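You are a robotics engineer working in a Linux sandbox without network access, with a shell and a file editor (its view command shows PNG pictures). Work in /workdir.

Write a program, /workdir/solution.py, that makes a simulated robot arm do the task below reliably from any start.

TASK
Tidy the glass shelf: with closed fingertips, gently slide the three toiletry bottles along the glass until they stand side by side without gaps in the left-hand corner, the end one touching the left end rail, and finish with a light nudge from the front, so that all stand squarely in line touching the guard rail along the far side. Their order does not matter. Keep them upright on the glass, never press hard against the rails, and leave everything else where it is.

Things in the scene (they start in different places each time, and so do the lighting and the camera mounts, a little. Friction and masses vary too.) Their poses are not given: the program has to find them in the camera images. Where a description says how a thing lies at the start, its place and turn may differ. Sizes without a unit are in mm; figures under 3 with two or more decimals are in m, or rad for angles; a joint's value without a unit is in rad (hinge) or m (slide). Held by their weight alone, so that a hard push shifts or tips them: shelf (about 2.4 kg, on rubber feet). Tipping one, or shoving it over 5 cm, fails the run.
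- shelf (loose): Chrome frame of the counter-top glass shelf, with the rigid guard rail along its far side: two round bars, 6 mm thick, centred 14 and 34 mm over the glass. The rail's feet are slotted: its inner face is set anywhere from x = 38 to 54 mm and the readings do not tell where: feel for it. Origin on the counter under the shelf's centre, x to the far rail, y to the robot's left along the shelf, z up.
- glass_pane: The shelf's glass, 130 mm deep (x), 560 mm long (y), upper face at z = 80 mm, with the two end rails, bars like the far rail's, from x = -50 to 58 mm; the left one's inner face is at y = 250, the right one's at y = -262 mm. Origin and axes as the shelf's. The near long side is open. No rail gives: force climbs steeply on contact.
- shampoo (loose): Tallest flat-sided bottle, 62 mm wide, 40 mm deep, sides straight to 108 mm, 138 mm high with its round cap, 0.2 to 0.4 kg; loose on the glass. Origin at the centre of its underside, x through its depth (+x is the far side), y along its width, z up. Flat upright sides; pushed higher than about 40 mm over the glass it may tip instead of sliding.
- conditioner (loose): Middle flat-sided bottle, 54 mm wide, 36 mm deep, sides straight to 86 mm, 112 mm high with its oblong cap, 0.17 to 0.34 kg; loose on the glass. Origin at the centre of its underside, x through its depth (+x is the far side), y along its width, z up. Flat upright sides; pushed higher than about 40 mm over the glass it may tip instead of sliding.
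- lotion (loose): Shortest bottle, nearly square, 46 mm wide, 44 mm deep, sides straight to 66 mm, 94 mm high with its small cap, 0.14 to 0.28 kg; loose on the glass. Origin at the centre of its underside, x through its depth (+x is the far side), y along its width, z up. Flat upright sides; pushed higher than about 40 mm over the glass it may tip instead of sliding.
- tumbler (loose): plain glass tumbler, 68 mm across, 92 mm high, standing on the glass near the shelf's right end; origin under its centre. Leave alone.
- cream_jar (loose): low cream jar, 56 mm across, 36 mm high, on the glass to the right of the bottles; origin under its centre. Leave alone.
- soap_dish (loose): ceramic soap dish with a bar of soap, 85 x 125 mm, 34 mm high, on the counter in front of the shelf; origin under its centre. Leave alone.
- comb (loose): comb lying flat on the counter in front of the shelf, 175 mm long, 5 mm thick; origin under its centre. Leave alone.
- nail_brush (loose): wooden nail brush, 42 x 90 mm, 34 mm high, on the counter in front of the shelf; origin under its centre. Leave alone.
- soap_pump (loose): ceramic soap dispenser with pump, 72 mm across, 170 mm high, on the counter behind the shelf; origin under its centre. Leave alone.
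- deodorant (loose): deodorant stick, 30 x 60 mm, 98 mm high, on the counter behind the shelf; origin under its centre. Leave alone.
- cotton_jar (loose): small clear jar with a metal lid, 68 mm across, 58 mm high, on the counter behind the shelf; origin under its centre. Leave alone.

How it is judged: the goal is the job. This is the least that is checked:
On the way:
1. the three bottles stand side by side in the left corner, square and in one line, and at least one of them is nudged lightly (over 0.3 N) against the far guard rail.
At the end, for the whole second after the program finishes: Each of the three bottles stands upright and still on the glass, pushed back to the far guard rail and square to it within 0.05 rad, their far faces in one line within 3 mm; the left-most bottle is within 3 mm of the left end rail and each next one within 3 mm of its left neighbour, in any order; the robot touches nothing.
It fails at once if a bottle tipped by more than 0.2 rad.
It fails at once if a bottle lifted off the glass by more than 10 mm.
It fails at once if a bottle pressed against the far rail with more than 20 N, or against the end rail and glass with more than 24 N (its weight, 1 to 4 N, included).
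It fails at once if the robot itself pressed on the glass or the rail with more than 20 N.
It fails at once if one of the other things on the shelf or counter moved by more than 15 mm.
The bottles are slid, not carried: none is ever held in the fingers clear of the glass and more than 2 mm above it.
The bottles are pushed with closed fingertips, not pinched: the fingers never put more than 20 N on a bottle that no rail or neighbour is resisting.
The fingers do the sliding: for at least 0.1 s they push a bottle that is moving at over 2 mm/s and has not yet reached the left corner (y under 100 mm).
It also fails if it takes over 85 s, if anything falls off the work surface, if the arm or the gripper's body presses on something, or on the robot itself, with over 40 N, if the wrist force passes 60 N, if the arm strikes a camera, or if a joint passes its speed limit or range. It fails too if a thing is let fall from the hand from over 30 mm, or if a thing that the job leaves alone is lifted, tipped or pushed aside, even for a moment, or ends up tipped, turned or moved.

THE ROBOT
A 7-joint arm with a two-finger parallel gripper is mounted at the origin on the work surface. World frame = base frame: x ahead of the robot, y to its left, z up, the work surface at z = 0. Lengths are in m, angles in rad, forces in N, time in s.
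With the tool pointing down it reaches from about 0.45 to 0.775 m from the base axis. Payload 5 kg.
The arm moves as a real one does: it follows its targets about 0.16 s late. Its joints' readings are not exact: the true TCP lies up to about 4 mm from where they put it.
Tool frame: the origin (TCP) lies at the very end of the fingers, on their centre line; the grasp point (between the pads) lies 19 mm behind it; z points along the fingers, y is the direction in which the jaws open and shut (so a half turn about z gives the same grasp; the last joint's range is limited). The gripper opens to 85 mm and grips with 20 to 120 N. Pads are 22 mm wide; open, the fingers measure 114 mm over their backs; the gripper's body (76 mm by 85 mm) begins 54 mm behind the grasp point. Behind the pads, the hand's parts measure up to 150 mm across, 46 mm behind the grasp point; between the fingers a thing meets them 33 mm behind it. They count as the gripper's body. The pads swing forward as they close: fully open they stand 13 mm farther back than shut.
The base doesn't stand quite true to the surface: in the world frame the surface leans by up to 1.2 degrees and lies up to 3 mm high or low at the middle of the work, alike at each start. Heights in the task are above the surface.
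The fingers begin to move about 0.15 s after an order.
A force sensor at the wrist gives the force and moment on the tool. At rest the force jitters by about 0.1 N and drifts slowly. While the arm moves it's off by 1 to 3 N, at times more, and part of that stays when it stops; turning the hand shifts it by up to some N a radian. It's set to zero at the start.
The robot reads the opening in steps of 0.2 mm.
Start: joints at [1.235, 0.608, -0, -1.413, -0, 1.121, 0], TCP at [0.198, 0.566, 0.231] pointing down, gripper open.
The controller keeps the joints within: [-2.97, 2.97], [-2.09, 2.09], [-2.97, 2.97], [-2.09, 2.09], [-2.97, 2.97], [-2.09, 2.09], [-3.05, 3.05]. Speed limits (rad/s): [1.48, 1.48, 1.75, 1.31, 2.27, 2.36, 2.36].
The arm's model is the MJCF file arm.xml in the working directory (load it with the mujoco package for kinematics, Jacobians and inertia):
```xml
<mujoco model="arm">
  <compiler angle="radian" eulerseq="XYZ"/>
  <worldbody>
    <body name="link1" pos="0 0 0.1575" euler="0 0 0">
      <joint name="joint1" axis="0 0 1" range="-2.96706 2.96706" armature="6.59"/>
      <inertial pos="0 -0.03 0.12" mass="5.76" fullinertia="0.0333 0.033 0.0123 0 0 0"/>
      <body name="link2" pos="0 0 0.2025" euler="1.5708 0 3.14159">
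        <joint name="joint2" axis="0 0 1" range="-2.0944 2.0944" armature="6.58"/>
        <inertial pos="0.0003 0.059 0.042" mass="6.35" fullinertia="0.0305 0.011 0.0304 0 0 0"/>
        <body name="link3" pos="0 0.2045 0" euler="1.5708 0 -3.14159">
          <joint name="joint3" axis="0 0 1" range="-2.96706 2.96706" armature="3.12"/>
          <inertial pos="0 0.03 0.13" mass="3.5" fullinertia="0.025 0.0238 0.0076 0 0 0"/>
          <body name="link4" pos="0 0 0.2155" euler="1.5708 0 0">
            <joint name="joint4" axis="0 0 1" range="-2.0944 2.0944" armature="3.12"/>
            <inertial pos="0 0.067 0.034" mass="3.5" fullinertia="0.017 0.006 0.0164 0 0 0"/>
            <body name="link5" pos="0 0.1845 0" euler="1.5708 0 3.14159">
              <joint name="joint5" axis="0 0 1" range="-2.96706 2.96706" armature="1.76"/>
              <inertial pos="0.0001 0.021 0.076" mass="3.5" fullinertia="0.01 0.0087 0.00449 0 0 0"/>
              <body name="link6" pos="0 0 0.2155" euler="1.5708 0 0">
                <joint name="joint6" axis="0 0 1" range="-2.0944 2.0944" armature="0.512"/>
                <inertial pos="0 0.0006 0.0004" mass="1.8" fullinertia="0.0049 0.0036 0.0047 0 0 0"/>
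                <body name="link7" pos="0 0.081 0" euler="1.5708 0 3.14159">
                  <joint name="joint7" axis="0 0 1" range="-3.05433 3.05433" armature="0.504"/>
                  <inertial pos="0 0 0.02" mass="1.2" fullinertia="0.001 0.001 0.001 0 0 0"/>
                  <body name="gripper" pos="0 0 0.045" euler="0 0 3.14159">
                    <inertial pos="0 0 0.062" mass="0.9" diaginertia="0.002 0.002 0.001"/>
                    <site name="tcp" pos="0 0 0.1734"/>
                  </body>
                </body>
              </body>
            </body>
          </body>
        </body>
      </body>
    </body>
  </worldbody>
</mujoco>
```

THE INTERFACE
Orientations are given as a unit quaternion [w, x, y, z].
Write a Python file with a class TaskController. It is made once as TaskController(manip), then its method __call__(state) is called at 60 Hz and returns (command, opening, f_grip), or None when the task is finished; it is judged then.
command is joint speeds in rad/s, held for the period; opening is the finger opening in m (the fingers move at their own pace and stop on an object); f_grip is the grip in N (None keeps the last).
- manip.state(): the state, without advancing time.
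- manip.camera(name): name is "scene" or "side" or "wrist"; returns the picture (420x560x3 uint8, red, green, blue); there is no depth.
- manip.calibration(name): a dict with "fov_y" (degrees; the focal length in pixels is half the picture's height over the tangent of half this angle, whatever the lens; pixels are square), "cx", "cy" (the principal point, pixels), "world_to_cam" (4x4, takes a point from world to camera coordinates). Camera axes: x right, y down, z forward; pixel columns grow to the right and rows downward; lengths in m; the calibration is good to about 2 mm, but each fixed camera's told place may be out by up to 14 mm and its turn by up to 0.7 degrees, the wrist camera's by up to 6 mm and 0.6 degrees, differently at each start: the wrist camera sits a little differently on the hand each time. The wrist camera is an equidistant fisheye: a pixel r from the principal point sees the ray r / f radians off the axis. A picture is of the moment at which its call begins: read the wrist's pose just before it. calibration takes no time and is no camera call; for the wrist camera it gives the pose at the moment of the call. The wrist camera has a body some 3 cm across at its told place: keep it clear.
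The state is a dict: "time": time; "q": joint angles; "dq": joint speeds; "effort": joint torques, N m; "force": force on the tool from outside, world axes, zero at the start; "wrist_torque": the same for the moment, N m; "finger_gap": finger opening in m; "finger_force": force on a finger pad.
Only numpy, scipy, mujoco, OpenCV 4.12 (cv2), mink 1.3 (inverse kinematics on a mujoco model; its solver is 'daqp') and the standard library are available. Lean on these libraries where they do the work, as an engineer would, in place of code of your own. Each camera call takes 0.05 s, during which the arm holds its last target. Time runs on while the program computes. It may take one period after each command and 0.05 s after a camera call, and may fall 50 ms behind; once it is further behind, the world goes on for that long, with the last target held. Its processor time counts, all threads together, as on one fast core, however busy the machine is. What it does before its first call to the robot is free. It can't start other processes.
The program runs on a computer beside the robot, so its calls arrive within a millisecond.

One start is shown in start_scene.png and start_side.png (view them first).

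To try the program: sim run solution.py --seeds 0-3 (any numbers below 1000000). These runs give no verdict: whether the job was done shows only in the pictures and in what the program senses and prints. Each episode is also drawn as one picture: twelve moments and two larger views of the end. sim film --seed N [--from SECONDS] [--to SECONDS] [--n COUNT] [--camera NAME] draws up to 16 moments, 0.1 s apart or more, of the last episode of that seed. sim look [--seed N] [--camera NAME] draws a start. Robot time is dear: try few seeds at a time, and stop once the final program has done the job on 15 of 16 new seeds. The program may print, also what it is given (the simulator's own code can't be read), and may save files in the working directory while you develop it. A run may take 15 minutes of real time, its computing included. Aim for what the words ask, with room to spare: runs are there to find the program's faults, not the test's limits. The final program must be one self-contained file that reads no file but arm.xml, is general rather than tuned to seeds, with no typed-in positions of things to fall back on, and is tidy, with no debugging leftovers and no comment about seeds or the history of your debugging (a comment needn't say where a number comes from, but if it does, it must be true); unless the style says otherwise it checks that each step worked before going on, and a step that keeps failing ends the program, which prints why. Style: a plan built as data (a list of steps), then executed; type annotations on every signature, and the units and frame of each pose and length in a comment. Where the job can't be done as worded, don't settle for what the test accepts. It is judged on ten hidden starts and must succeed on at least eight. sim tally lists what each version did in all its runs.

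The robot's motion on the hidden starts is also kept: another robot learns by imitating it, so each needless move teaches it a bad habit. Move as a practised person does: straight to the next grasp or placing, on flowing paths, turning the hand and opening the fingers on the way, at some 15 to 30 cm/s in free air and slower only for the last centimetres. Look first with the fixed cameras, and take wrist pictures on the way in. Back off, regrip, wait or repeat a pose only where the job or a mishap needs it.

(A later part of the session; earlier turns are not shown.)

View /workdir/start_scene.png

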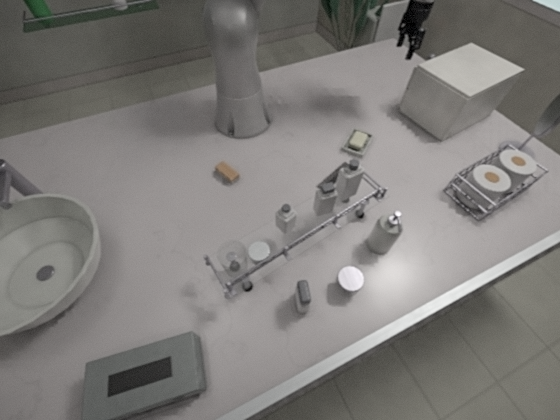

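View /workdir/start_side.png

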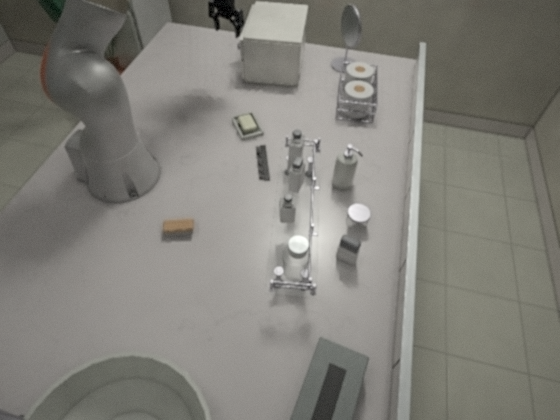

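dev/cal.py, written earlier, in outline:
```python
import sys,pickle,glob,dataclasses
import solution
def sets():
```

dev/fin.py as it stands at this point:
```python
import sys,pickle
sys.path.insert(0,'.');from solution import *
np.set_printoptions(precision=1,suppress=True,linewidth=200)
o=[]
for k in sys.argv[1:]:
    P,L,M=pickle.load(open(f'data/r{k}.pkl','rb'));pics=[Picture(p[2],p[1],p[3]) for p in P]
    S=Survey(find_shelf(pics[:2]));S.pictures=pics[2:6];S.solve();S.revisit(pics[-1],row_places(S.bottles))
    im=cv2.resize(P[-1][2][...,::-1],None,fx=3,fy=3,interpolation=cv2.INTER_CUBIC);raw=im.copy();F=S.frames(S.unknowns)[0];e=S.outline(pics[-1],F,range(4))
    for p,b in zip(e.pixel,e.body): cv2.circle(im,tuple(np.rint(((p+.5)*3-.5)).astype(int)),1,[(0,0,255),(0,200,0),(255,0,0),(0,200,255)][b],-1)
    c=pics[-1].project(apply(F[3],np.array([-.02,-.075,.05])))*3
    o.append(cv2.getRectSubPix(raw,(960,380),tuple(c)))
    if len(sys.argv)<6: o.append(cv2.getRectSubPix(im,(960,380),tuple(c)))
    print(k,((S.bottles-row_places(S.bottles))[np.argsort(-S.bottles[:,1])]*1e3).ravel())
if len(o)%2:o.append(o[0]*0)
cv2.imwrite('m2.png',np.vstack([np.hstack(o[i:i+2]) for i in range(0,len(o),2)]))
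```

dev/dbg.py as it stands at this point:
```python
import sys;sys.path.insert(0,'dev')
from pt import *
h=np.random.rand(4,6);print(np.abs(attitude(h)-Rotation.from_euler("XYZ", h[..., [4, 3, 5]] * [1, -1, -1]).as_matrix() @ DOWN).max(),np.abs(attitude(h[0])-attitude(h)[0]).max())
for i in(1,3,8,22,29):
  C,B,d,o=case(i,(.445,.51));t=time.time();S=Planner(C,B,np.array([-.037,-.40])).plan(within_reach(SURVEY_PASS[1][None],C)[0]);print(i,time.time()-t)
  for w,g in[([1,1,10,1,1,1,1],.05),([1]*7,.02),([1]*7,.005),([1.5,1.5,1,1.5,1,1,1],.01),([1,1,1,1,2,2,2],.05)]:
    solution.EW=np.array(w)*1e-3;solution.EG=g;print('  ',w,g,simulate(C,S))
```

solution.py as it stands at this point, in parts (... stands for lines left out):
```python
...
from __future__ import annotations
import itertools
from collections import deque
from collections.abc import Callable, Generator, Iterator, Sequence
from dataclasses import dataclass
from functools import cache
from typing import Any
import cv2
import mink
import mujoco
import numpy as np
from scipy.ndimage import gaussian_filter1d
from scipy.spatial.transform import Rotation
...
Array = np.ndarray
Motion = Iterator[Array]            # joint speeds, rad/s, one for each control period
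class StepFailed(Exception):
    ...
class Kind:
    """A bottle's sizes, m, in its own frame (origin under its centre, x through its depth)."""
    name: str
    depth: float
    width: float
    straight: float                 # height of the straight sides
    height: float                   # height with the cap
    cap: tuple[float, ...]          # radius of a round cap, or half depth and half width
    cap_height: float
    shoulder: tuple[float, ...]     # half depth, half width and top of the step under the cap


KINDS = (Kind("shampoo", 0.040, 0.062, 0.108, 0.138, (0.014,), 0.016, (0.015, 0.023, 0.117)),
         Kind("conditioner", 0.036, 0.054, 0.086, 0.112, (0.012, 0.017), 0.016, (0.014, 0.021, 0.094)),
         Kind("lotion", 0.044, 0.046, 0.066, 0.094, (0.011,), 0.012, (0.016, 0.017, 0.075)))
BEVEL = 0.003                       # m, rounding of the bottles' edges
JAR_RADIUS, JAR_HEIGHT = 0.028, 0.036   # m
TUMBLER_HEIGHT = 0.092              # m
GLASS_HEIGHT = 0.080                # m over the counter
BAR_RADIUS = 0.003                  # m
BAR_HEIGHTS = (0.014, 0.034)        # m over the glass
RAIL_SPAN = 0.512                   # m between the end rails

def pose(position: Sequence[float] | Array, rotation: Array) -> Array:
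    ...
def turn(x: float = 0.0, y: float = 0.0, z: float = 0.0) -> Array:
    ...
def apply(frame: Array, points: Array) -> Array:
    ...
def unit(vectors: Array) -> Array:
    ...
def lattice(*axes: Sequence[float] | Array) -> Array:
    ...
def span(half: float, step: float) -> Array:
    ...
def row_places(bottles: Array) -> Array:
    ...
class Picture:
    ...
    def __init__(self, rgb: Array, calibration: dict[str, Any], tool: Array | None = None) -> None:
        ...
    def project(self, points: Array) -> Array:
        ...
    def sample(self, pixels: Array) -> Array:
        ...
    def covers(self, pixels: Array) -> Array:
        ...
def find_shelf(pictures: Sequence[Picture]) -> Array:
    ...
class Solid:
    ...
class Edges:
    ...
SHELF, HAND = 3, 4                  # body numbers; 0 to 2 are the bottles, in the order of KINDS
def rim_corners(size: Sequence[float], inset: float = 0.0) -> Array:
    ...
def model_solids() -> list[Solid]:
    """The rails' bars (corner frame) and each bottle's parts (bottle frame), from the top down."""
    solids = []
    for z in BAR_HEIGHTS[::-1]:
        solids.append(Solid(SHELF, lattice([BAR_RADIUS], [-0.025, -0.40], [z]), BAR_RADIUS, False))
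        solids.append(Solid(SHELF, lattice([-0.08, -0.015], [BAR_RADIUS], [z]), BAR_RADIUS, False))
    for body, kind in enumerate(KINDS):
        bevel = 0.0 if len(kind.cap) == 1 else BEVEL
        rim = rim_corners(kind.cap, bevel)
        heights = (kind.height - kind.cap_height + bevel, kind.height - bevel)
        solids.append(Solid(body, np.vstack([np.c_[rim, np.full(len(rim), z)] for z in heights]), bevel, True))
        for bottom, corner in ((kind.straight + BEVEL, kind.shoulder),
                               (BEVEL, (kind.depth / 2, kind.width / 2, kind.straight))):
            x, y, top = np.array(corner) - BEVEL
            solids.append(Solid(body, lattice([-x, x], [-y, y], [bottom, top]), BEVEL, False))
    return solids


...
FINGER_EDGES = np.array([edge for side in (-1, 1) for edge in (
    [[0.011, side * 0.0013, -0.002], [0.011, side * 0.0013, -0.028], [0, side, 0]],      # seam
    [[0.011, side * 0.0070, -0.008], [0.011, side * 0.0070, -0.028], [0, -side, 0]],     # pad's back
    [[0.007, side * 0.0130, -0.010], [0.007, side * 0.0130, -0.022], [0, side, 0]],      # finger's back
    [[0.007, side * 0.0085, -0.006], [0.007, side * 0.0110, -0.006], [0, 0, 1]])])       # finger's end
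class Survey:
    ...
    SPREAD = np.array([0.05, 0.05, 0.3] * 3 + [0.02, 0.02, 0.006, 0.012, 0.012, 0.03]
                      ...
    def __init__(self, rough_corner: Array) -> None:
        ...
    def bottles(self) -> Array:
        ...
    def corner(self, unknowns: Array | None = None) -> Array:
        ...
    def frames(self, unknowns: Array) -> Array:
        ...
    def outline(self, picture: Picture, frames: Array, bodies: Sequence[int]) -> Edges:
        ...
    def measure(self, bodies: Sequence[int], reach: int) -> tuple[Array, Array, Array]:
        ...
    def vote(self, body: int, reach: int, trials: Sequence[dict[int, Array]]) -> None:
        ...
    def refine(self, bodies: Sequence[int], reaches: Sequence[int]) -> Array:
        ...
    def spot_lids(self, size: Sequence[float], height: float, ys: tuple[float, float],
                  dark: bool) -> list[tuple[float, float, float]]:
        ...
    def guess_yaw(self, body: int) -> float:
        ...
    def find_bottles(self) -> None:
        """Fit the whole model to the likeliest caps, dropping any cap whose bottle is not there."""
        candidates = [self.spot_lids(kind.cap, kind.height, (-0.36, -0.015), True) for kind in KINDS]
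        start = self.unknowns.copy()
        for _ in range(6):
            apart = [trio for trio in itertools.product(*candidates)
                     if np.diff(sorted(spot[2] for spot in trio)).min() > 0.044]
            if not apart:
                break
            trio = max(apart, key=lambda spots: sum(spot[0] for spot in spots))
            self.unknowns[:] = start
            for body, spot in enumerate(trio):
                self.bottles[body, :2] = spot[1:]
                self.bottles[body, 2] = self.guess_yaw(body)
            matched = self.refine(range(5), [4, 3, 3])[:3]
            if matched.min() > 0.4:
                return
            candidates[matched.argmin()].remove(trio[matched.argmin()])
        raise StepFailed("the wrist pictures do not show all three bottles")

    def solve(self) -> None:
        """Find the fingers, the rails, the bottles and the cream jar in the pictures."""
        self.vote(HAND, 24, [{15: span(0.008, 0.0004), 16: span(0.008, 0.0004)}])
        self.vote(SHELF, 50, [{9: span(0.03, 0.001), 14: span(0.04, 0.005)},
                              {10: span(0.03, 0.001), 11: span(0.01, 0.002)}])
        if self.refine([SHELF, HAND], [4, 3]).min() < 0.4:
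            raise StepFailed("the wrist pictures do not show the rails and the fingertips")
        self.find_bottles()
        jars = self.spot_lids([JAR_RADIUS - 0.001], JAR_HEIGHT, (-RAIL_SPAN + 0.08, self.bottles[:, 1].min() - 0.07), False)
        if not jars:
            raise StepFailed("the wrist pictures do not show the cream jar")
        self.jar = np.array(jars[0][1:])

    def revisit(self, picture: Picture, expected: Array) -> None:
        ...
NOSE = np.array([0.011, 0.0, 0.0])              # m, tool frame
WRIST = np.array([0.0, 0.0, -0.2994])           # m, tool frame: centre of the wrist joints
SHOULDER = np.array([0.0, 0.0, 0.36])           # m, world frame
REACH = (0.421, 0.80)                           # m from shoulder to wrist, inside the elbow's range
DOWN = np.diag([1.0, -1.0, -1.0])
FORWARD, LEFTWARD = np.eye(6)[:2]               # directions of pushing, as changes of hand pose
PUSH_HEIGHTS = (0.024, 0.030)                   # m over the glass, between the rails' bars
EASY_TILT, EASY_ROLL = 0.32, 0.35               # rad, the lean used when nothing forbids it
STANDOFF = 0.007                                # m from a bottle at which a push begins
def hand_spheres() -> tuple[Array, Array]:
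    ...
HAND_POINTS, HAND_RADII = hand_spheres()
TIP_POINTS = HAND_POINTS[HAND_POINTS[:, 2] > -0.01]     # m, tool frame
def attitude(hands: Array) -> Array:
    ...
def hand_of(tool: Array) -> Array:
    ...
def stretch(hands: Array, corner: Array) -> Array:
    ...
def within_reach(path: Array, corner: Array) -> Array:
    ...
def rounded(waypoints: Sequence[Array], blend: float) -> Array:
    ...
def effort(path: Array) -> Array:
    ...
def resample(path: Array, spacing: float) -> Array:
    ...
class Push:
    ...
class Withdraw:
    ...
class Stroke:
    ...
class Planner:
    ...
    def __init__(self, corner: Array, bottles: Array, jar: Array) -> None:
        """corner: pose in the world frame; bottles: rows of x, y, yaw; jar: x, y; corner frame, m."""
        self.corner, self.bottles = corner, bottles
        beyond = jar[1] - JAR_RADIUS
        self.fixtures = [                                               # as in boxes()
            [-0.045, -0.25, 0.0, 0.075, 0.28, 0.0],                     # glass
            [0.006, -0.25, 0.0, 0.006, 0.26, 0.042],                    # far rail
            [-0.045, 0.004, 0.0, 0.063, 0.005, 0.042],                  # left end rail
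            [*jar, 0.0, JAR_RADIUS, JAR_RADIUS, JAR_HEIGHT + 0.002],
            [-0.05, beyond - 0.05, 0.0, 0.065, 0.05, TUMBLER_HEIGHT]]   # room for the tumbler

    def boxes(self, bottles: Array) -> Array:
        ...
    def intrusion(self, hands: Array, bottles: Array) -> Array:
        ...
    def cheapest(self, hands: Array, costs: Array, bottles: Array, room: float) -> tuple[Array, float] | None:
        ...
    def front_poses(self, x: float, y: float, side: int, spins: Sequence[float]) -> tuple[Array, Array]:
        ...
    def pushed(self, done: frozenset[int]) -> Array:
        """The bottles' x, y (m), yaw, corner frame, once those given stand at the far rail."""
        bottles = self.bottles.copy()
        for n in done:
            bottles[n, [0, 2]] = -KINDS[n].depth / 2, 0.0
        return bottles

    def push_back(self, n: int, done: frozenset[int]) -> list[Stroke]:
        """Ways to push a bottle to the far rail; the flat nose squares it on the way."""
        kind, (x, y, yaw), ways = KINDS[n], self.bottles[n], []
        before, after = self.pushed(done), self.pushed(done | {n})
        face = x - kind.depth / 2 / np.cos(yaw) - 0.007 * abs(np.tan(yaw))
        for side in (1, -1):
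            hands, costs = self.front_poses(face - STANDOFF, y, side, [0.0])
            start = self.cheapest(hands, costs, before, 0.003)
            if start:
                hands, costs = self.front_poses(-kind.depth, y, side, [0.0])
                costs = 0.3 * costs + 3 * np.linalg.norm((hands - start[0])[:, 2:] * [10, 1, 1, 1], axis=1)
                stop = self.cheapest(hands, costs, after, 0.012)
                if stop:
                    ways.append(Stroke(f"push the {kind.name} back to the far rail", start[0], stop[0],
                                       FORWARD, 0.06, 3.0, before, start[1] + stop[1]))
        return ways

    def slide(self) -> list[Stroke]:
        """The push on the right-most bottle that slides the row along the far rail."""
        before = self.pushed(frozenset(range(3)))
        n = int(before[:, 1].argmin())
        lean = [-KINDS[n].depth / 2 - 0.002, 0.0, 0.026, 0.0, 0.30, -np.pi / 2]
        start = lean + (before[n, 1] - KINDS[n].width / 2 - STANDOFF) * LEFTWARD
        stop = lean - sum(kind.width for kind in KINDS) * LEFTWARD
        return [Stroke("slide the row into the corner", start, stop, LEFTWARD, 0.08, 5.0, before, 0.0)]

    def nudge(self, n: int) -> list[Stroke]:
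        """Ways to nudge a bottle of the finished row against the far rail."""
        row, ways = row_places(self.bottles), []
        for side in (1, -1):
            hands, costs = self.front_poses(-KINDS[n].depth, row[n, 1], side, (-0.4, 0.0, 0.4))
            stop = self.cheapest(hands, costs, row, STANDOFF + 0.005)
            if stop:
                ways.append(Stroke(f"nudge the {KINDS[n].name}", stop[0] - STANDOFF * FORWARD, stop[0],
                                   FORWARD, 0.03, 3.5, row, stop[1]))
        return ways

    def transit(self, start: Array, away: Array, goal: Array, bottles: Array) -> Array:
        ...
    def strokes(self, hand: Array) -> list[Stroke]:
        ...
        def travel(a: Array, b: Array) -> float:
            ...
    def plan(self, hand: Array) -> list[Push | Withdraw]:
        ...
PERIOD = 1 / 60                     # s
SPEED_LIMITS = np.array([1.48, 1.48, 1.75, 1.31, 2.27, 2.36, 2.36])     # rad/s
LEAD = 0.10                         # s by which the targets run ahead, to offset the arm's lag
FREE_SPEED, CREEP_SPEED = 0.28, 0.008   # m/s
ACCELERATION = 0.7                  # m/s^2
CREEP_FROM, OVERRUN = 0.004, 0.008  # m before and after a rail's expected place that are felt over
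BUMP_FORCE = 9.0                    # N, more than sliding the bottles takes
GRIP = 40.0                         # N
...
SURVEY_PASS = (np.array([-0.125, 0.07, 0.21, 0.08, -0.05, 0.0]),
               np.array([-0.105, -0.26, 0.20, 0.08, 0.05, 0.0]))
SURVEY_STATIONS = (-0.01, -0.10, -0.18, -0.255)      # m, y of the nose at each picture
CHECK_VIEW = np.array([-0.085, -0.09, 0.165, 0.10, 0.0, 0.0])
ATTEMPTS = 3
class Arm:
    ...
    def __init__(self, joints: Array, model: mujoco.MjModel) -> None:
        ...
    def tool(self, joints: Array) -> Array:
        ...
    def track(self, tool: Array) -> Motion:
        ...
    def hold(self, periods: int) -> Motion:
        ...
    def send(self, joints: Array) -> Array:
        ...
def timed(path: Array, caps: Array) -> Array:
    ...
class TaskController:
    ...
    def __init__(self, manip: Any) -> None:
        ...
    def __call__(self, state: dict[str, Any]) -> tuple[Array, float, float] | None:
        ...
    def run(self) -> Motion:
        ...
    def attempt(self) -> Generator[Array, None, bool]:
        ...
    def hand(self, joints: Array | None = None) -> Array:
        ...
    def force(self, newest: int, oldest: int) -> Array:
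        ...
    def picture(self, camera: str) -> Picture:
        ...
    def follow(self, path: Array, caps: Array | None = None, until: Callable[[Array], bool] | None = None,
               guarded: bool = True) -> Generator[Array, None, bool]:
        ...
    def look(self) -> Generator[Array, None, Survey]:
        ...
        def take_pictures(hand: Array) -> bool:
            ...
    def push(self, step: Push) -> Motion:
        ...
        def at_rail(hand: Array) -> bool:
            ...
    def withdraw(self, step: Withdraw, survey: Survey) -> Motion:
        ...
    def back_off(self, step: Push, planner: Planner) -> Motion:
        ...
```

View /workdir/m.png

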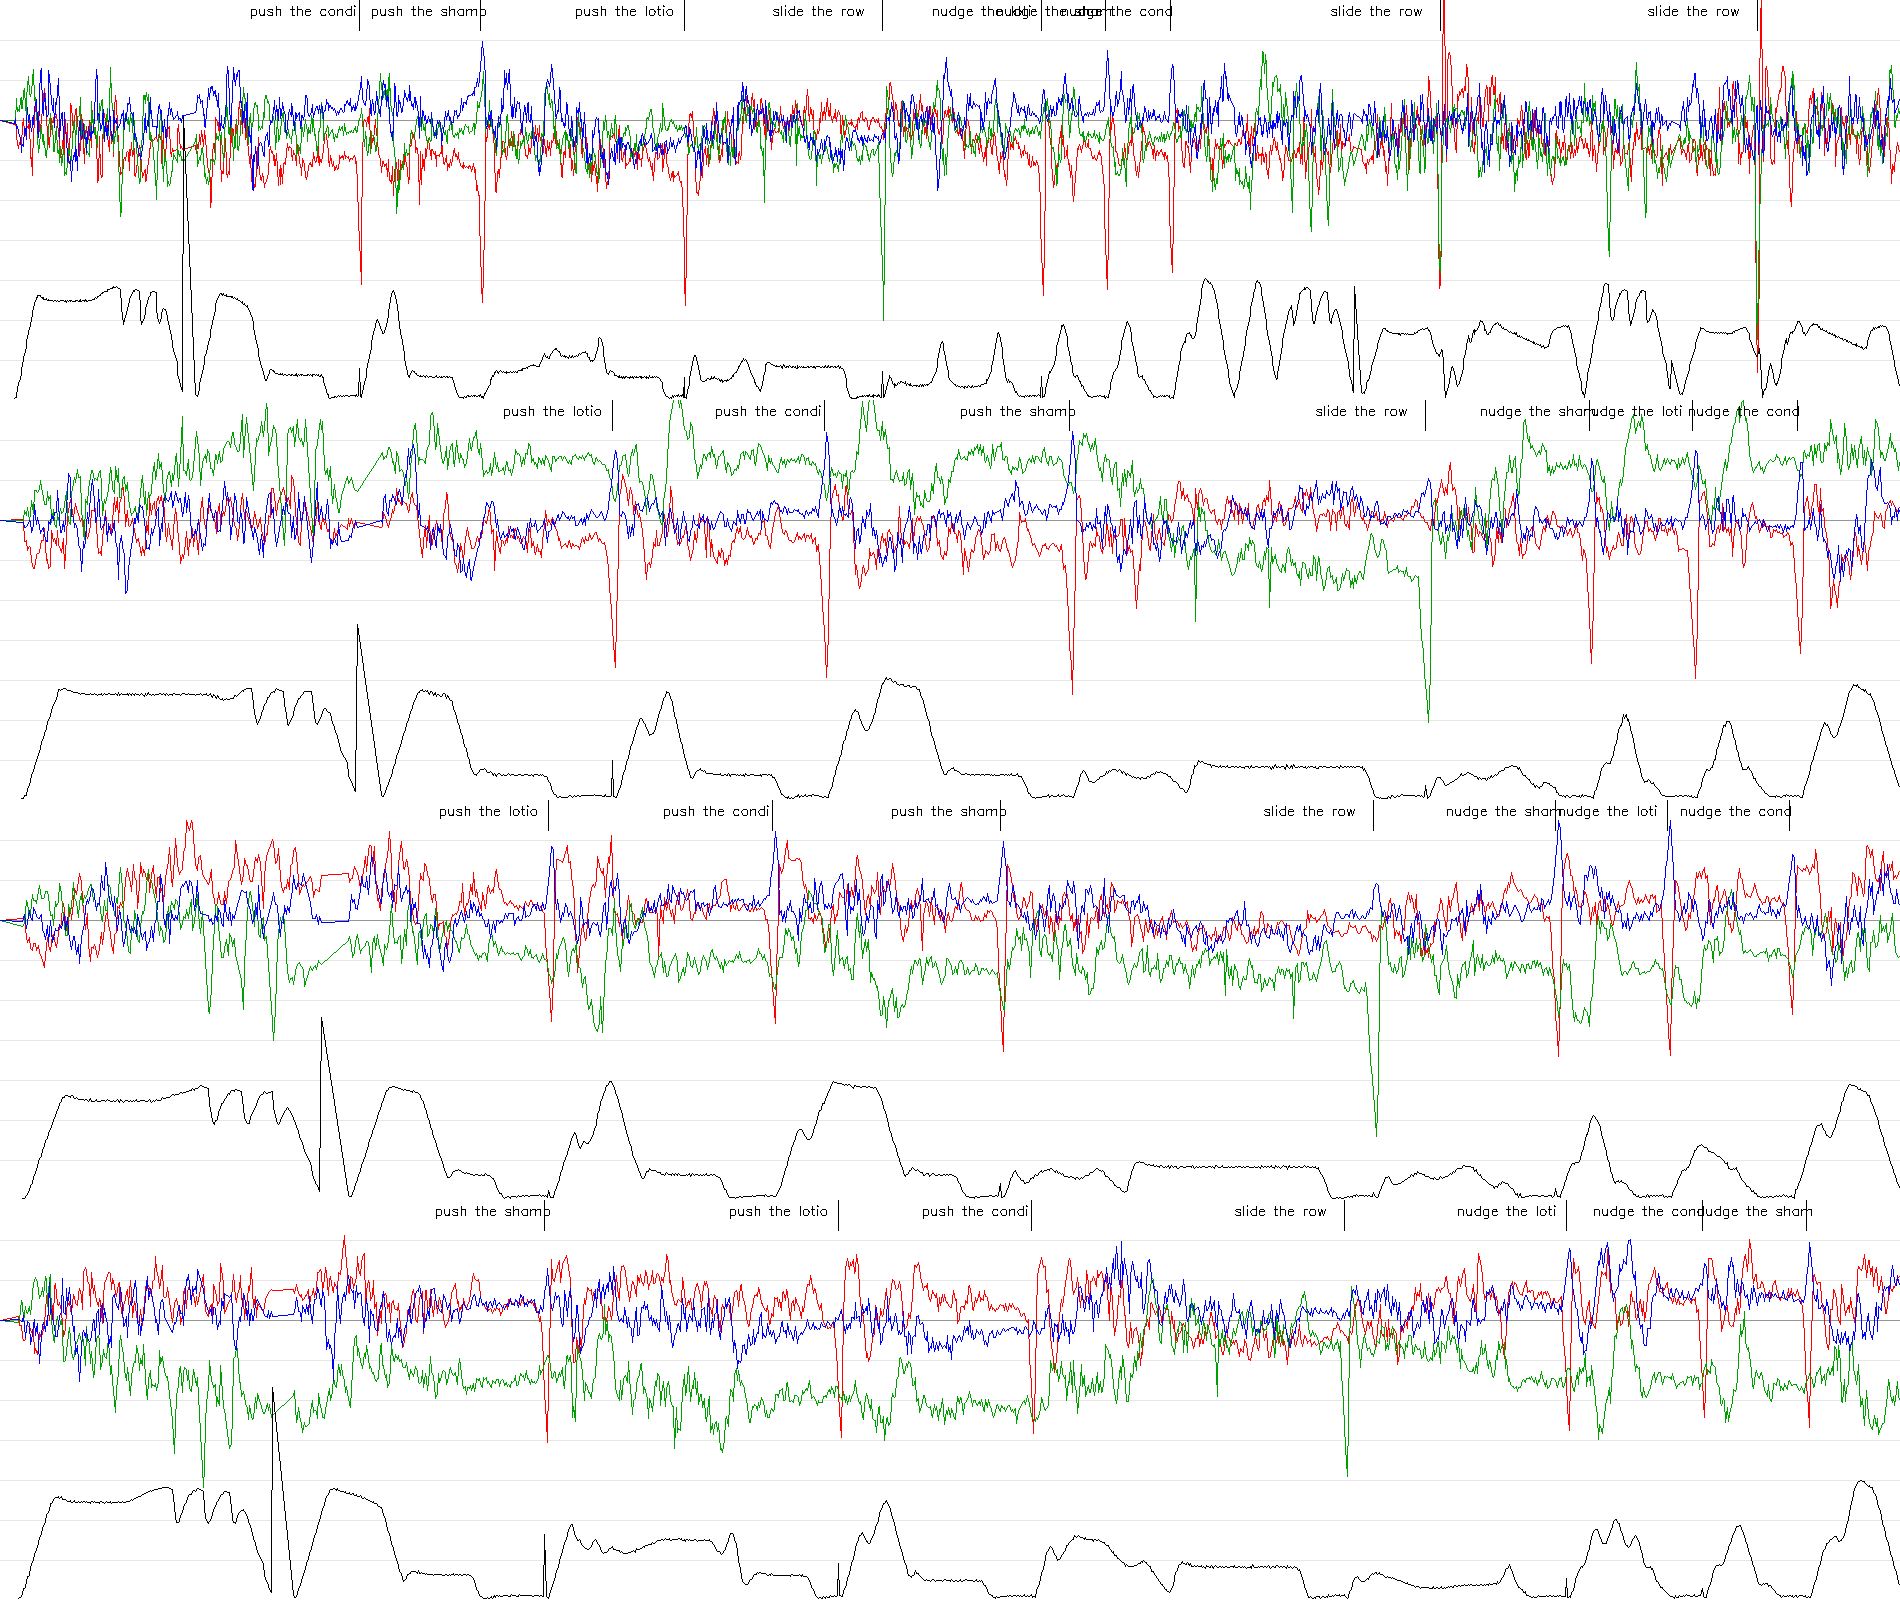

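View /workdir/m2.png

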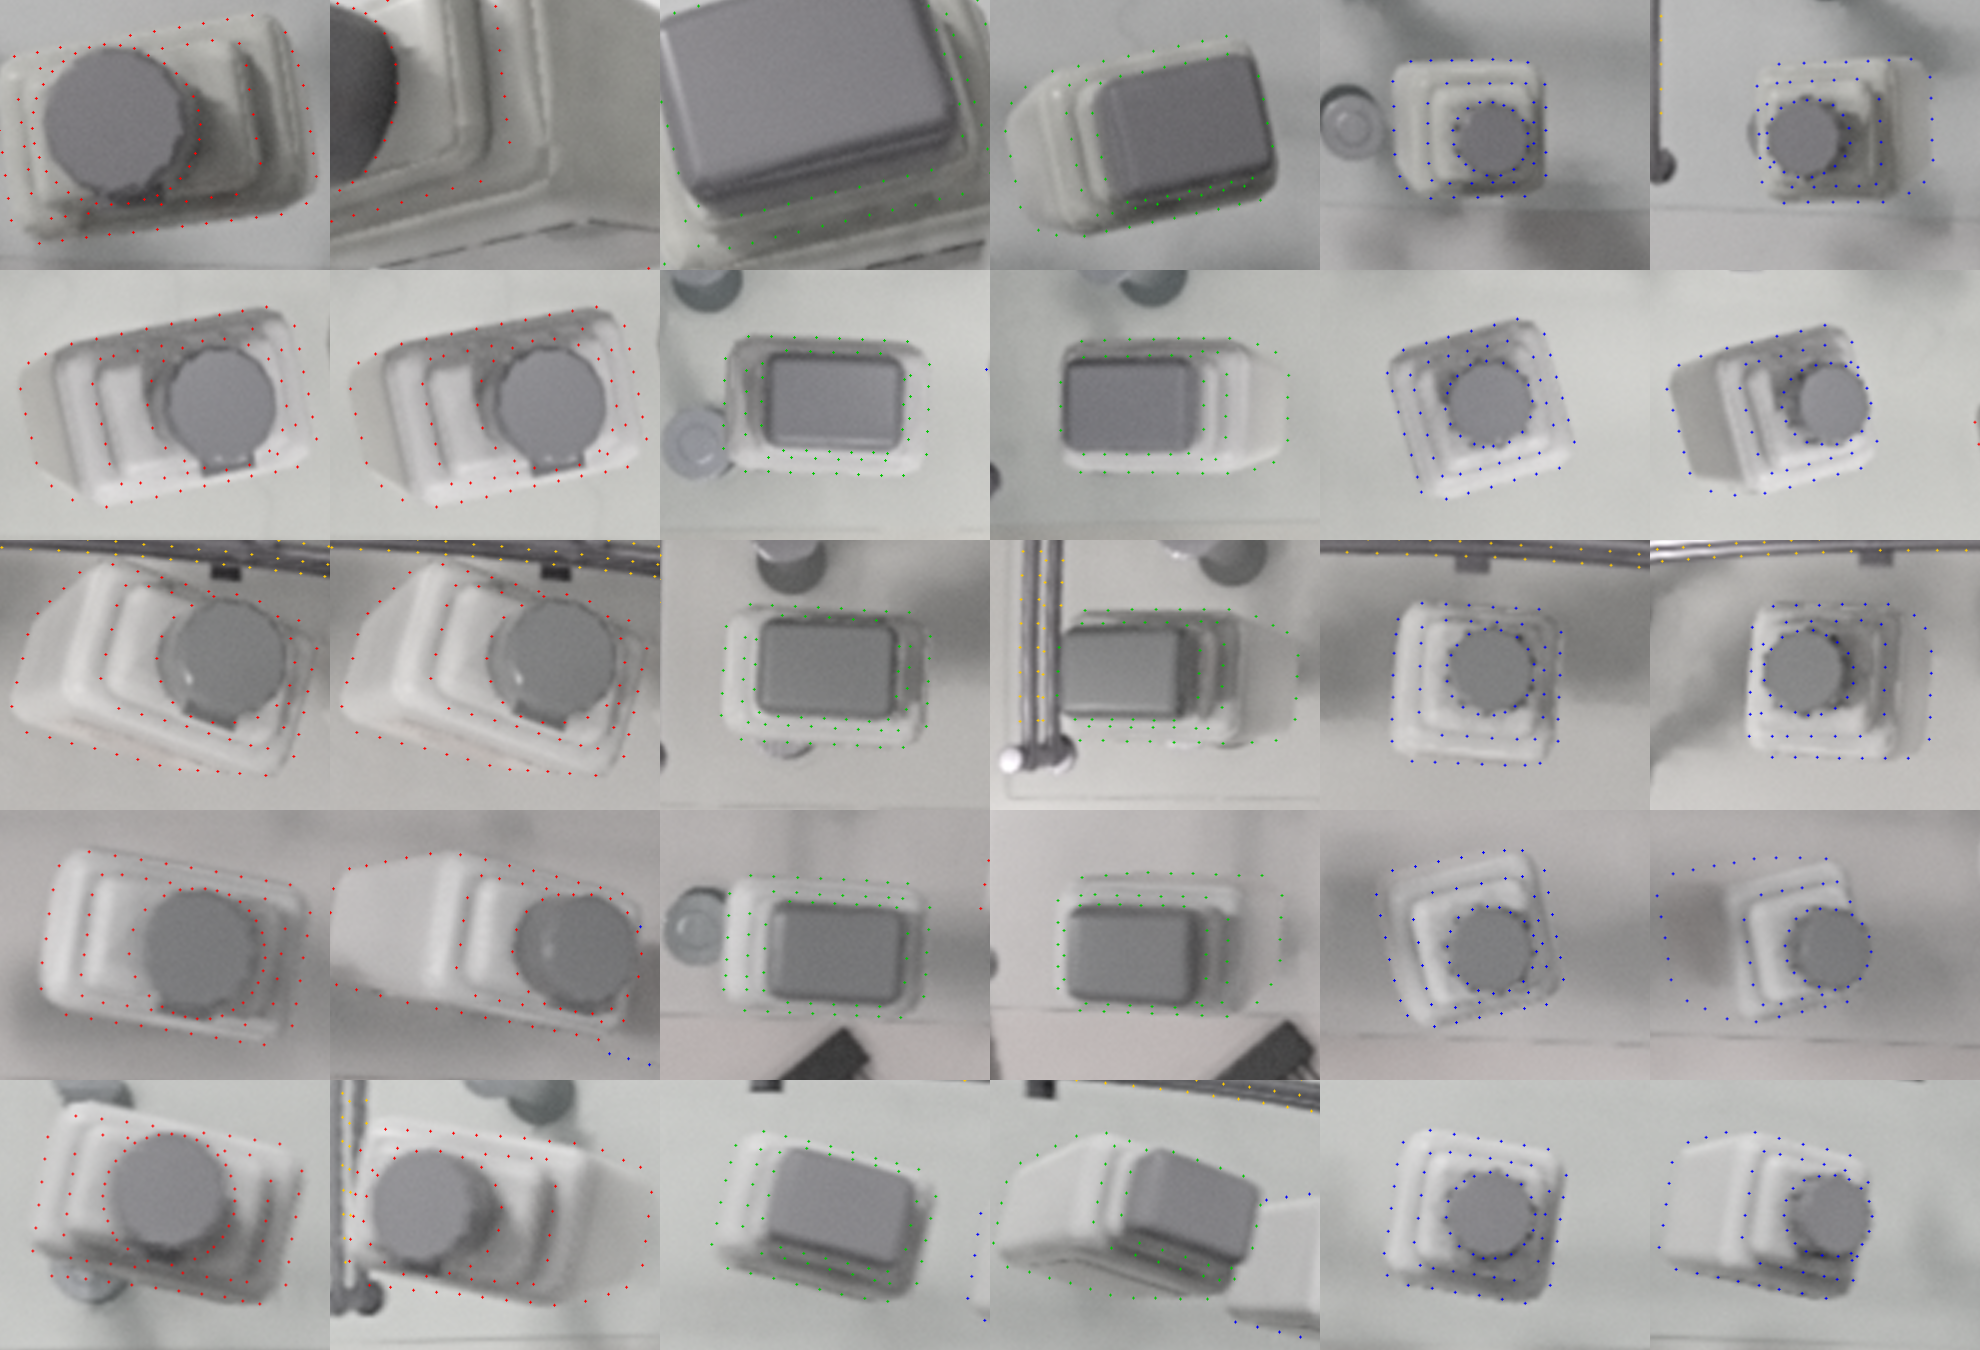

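```bash
cd /workdir; export OMP_NUM_THREADS=1; cat > dev/cal2.py <<'E'
import sys;sys.path.insert(0,'dev')
from cal import *
SS=sets();K=list(KINDS)
def setk():
    solution.KINDS=tuple(K);m=model_solids()
    for S in SS:S.solids=m
def obj(b):
    setk();t=[]
    for S in SS:
        F=S.frames(S.unknowns)
        for p,f in zip(S.pictures,F):
            e=S.outline(p,f,range(4));k=e.body==b
            if k.sum()==0: continue
            tone=p.sample(e.pixel[k,None]+np.array([-.8,.8])[:,None]*e.normal[k,None]);r=tone[:,1]-tone[:,0]
            t.append(np.tanh(np.maximum(r,-r*np.where(e.dark[k],.3,1))/.15))
    return np.concatenate(t).mean()
def mod(k,f,i,d):
    v=getattr(k,f)
    if i is None: return dataclasses.replace(k,**{f:round(v+d,4)})
    v=list(v);v[i]=round(v[i]+d,4);return dataclasses.replace(k,**{f:tuple(v)})
for it in range(3):
    for b in range(3):
        for f,i,st in[('cap',i,.0004) for i in range(len(K[b].cap))]+[('cap_height',None,.002)]+[('shoulder',0,.0006),('shoulder',1,.0006),('shoulder',2,.0015)]:
            k=K[b];r=[]
            for d in(-2,-1,0,1,2): K[b]=mod(k,f,i,d*st);r.append(obj(b))
            K[b]=mod(k,f,i,(np.argmax(r)-2)*st)
        print(K[b],max(r))
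    setk()
    for S in SS:S.refine(range(5),[3,3])
for bv in(.002,.003,.004,.005,.006): solution.BEVEL=bv;print(bv,[round(obj(b),3) for b in range(3)])
print('mount mean/std',np.mean([S.unknowns[15:] for S in SS],0)*1e3,np.std([S.unknowns[15:] for S in SS],0)*1e3)
E
time python dev/cal2.py
python - <<'E'
import pickle,glob,numpy as np
for f in glob.glob('/workdir/data/r*'):
    P,L,M=pickle.load(open(f,'rb'));F=L[:,13:16];d=np.array([np.linalg.norm(F[i-1:i+1].mean(0)-F[max(i-29,0):i-9].mean(0)) if i>12 else 0 for i in range(len(F))])
    print(f,'survey %.1f'%d[:M[0][1]].max(),['%.1f'%d[a+8:b-12].max() for n,a,b in M])
E
```

```text
Kind(name='shampoo', depth=0.04, width=0.062, straight=0.108, height=0.138, cap=(np.float64(0.0136),), cap_height=np.float64(0.016), shoulder=(np.float64(0.0144), np.float64(0.0218), np.float64(0.114))) 0.42682032804635806
Kind(name='conditioner', depth=0.036, width=0.054, straight=0.086, height=0.112, cap=(np.float64(0.0116), np.float64(0.017)), cap_height=np.float64(0.016), shoulder=(np.float64(0.0128), np.float64(0.0198), np.float64(0.091))) 0.538576040202395
Kind(name='lotion', depth=0.044, width=0.046, straight=0.066, height=0.094, cap=(np.float64(0.0114),), cap_height=np.float64(0.012), shoulder=(np.float64(0.0148), np.float64(0.0164), np.float64(0.072))) 0.4909163187564441
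Kind(name='shampoo', depth=0.04, width=0.062, straight=0.108, height=0.138, cap=(np.float64(0.0132),), cap_height=np.float64(0.016), shoulder=(np.float64(0.0144), np.float64(0.0218), np.float64(0.114))) 0.4406402842349761
Kind(name='conditioner', depth=0.036, width=0.054, straight=0.086, height=0.112, cap=(np.float64(0.0116), np.float64(0.017)), cap_height=np.float64(0.016), shoulder=(np.float64(0.0116), np.float64(0.0186), np.float64(0.094))) 0.5514685877174803
Kind(name='lotion', depth=0.044, width=0.046, straight=0.066, height=0.094, cap=(np.float64(0.0114),), cap_height=np.float64(0.012), shoulder=(np.float64(0.0148), np.float64(0.0158), np.float64(0.072))) 0.5036518141272108
Kind(name='shampoo', depth=0.04, width=0.062, straight=0.108, height=0.138, cap=(np.float64(0.0132),), cap_height=np.float64(0.016), shoulder=(np.float64(0.0144), np.float64(0.0212), np.float64(0.114))) 0.4455315224295155
Kind(name='conditioner', depth=0.036, width=0.054, straight=0.086, height=0.112, cap=(np.float64(0.0116), np.float64(0.017)), cap_height=np.float64(0.016), shoulder=(np.float64(0.0104), np.float64(0.018), np.float64(0.091))) 0.5642825876285733
Kind(name='lotion', depth=0.044, width=0.046, straight=0.066, height=0.094, cap=(np.float64(0.0114),), cap_height=np.float64(0.012), shoulder=(np.float64(0.0148), np.float64(0.0158), np.float64(0.072))) 0.5055883780355258
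0.002 [np.float64(0.432), np.float64(0.543), np.float64(0.482)]
0.003 [np.float64(0.447), np.float64(0.565), np.float64(0.505)]
0.004 [np.float64(0.447), np.float64(0.569), np.float64(0.503)]
0.005 [np.float64(0.451), np.float64(0.564), np.float64(0.508)]
0.006 [np.float64(0.454), np.float64(0.55), np.float64(0.51)]
mount mean/std [-0.6  0.6 -0.6  0.5  1.1 -1.3] [1.9 2.8 1.3 2.2 2.5 4.4]
/workdir/data/r46688.pkl survey 4.9 ['5.2', '5.1', '4.4', '3.6', '4.1', '3.4', '2.9', '2.7', '3.7']
/workdir/data/r19163.pkl survey 5.3 ['4.3', '5.4', '4.9', '3.4', '4.7', '4.1', '4.9']
/workdir/data/r19709.pkl survey 5.0 ['3.4', '4.3', '4.0', '3.4', '3.7', '3.9', '4.5']
/workdir/data/r59.pkl survey 4.9 ['3.5', '3.7', '4.0', '5.0', '3.2', '4.8', '4.0']

real	1m0.897s
user	1m0.636s
sys	0m0.224s
```

```bash
cd /workdir; export OMP_NUM_THREADS=1; python - <<'E'
s=open('solution.py').read()
def rep(a,b,new):
    global s
    i=s.index(a);j=s.index(b,i) if b else len(s);s=s[:i]+new+s[j:]
def sub(a,b):
    global s
    assert a in s,a
    s=s.replace(a,b)
rep('KINDS = (','JAR_RADIUS','''KINDS = (Kind("shampoo", 0.040, 0.062, 0.108, 0.138, (0.0134,), 0.016, (0.0144, 0.022, 0.115)),
         Kind("conditioner", 0.036, 0.054, 0.086, 0.112, (0.0116, 0.017), 0.016, (0.0128, 0.0195, 0.092)),
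         Kind("lotion", 0.044, 0.046, 0.066, 0.094, (0.0114,), 0.012, (0.015, 0.016, 0.073)))
BEVEL = 0.004                       # m, rounding of the bottles' edges
''')
sub('''            apart = [trio for trio in itertools.product(*candidates)
                     if np.diff(sorted(spot[2] for spot in trio)).min() > 0.044]
''','''            apart = [trio for trio in itertools.product(*candidates)
                     if all(abs(trio[a][2] - trio[b][2]) > (KINDS[a].width + KINDS[b].width) / 2 - 0.004
                            for a, b in itertools.combinations(range(3), 2))]
''')
# predicted sideways shift when a bottle is squared
sub('''            bottles[n, [0, 2]] = -KINDS[n].depth / 2, 0.0
''','''            half = KINDS[n].depth / 2
            bottles[n] = -half, bottles[n, 1] - half * np.tan(bottles[n, 2]), 0.0   # it turns about the nose
''')
sub("        self.corner, self.bottles = corner, bottles\n","        self.corner, self.bottles, self.jar = corner, bottles, jar\n")
sub('''        start = lean + (before[n, 1] - KINDS[n].width / 2 - STANDOFF) * LEFTWARD
''','''        face = before[n, 1] - KINDS[n].width / 2
        spare = face - (self.jar[1] + JAR_RADIUS) - 2 * NOSE[0]        # m beside the fingers in the gap
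        start = lean + (face - np.clip(spare / 2, 0.004, 0.014)) * LEFTWARD
''')
sub("FORWARD, 0.06, 3.0","FORWARD, 0.05, 3.0");sub("FORWARD, 0.03, 3.5","FORWARD, 0.03, 3.2")
open('solution.py','w').write(s)
E
python dev/fin.py 46688 19163 19709 59
cat > dev/re.py <<'E'
E
rm dev/re.py; cat > dev/dbg.py <<'E'
import sys;sys.path.insert(0,'dev')
from cal import *
P=pickle.load(open('data/r46688.pkl','rb'))[0];pics=[Picture(p[2],p[1],p[3]) for p in P]
S=Survey(find_shelf(pics[:2]));S.pictures=pics[2:6];S.solve();C=S.corner();S.revisit(pics[6],row_places(S.bottles));print((S.bottles-row_places(S.bottles))*1e3)
o=[]
for a in(7,11):
    S=Survey(C);S.pictures=pics[a:a+4];S.raw=[p[2] for p in P[a:a+4]];S.solve();print(S.unknowns*1e3,(S.bottles-row_places(S.bottles)).ravel()*1e3,S.refine(range(5),[3])*100)
    o.append(np.hstack([draw(S,n,1.8)[60:400,:] for n in(0,1)]));o.append(np.hstack([draw(S,n,1.8)[60:400,:] for n in(2,3)]))
cv2.imwrite('m.png',np.vstack(o))
for S in sets():
    c=[S.spot_lids(k.cap,k.height,(-.36,-.015),True) for k in KINDS];print(S.f,S.refine(range(5),[3])*100,[(round(100*x[0][0]),round(100*x[1][0]),round(1e3*(x[0][2]-S.bottles[i,1]))) for i,x in enumerate(c)],S.jar*1e3,S.corner()[:3,2]*1e3)
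E
python dev/dbg.py
```

View /workdir/m.png

```text
46688 [ -0.    1.2  -5.1  -0.8  -0.  -33.4   0.2   0.6  12. ]
19163 [-0.6 -0.6  5.6 -0.1 -0.8 23.9 -0.5 -1.2  7.7]
19709 [ -0.8   0.8 -12.9  -0.5  -0.7   0.9  -1.2  -0.9  10.2]
59 [  0.2  -0.6 -56.7   0.8  -0.8   9.8  -0.2  -1.   -8.4]
[[-1.1  1.9 20.9]
 [-0.2  2.1 -6.5]
 [-0.7  1.5  1. ]]
Traceback (most recent call last):
  File "/workdir/dev/dbg.py", line 7, in <module>
    S=Survey(C);S.pictures=pics[a:a+4];S.raw=[p[2] for p in P[a:a+4]];S.solve();print(S.unknowns*1e3,(S.bottles-row_places(S.bottles)).ravel()*1e3,S.refine(range(5),[3])*100)
                                                                      ~~~~~~~^^
  File "/workdir/solution.py", line 447, in solve
    self.find_bottles()
    ~~~~~~~~~~~~~~~~~^^
  File "/workdir/solution.py", line 438, in find_bottles
    raise StepFailed("the wrist pictures do not show all three bottles")
solution.StepFailed: the wrist pictures do not show all three bottles
```

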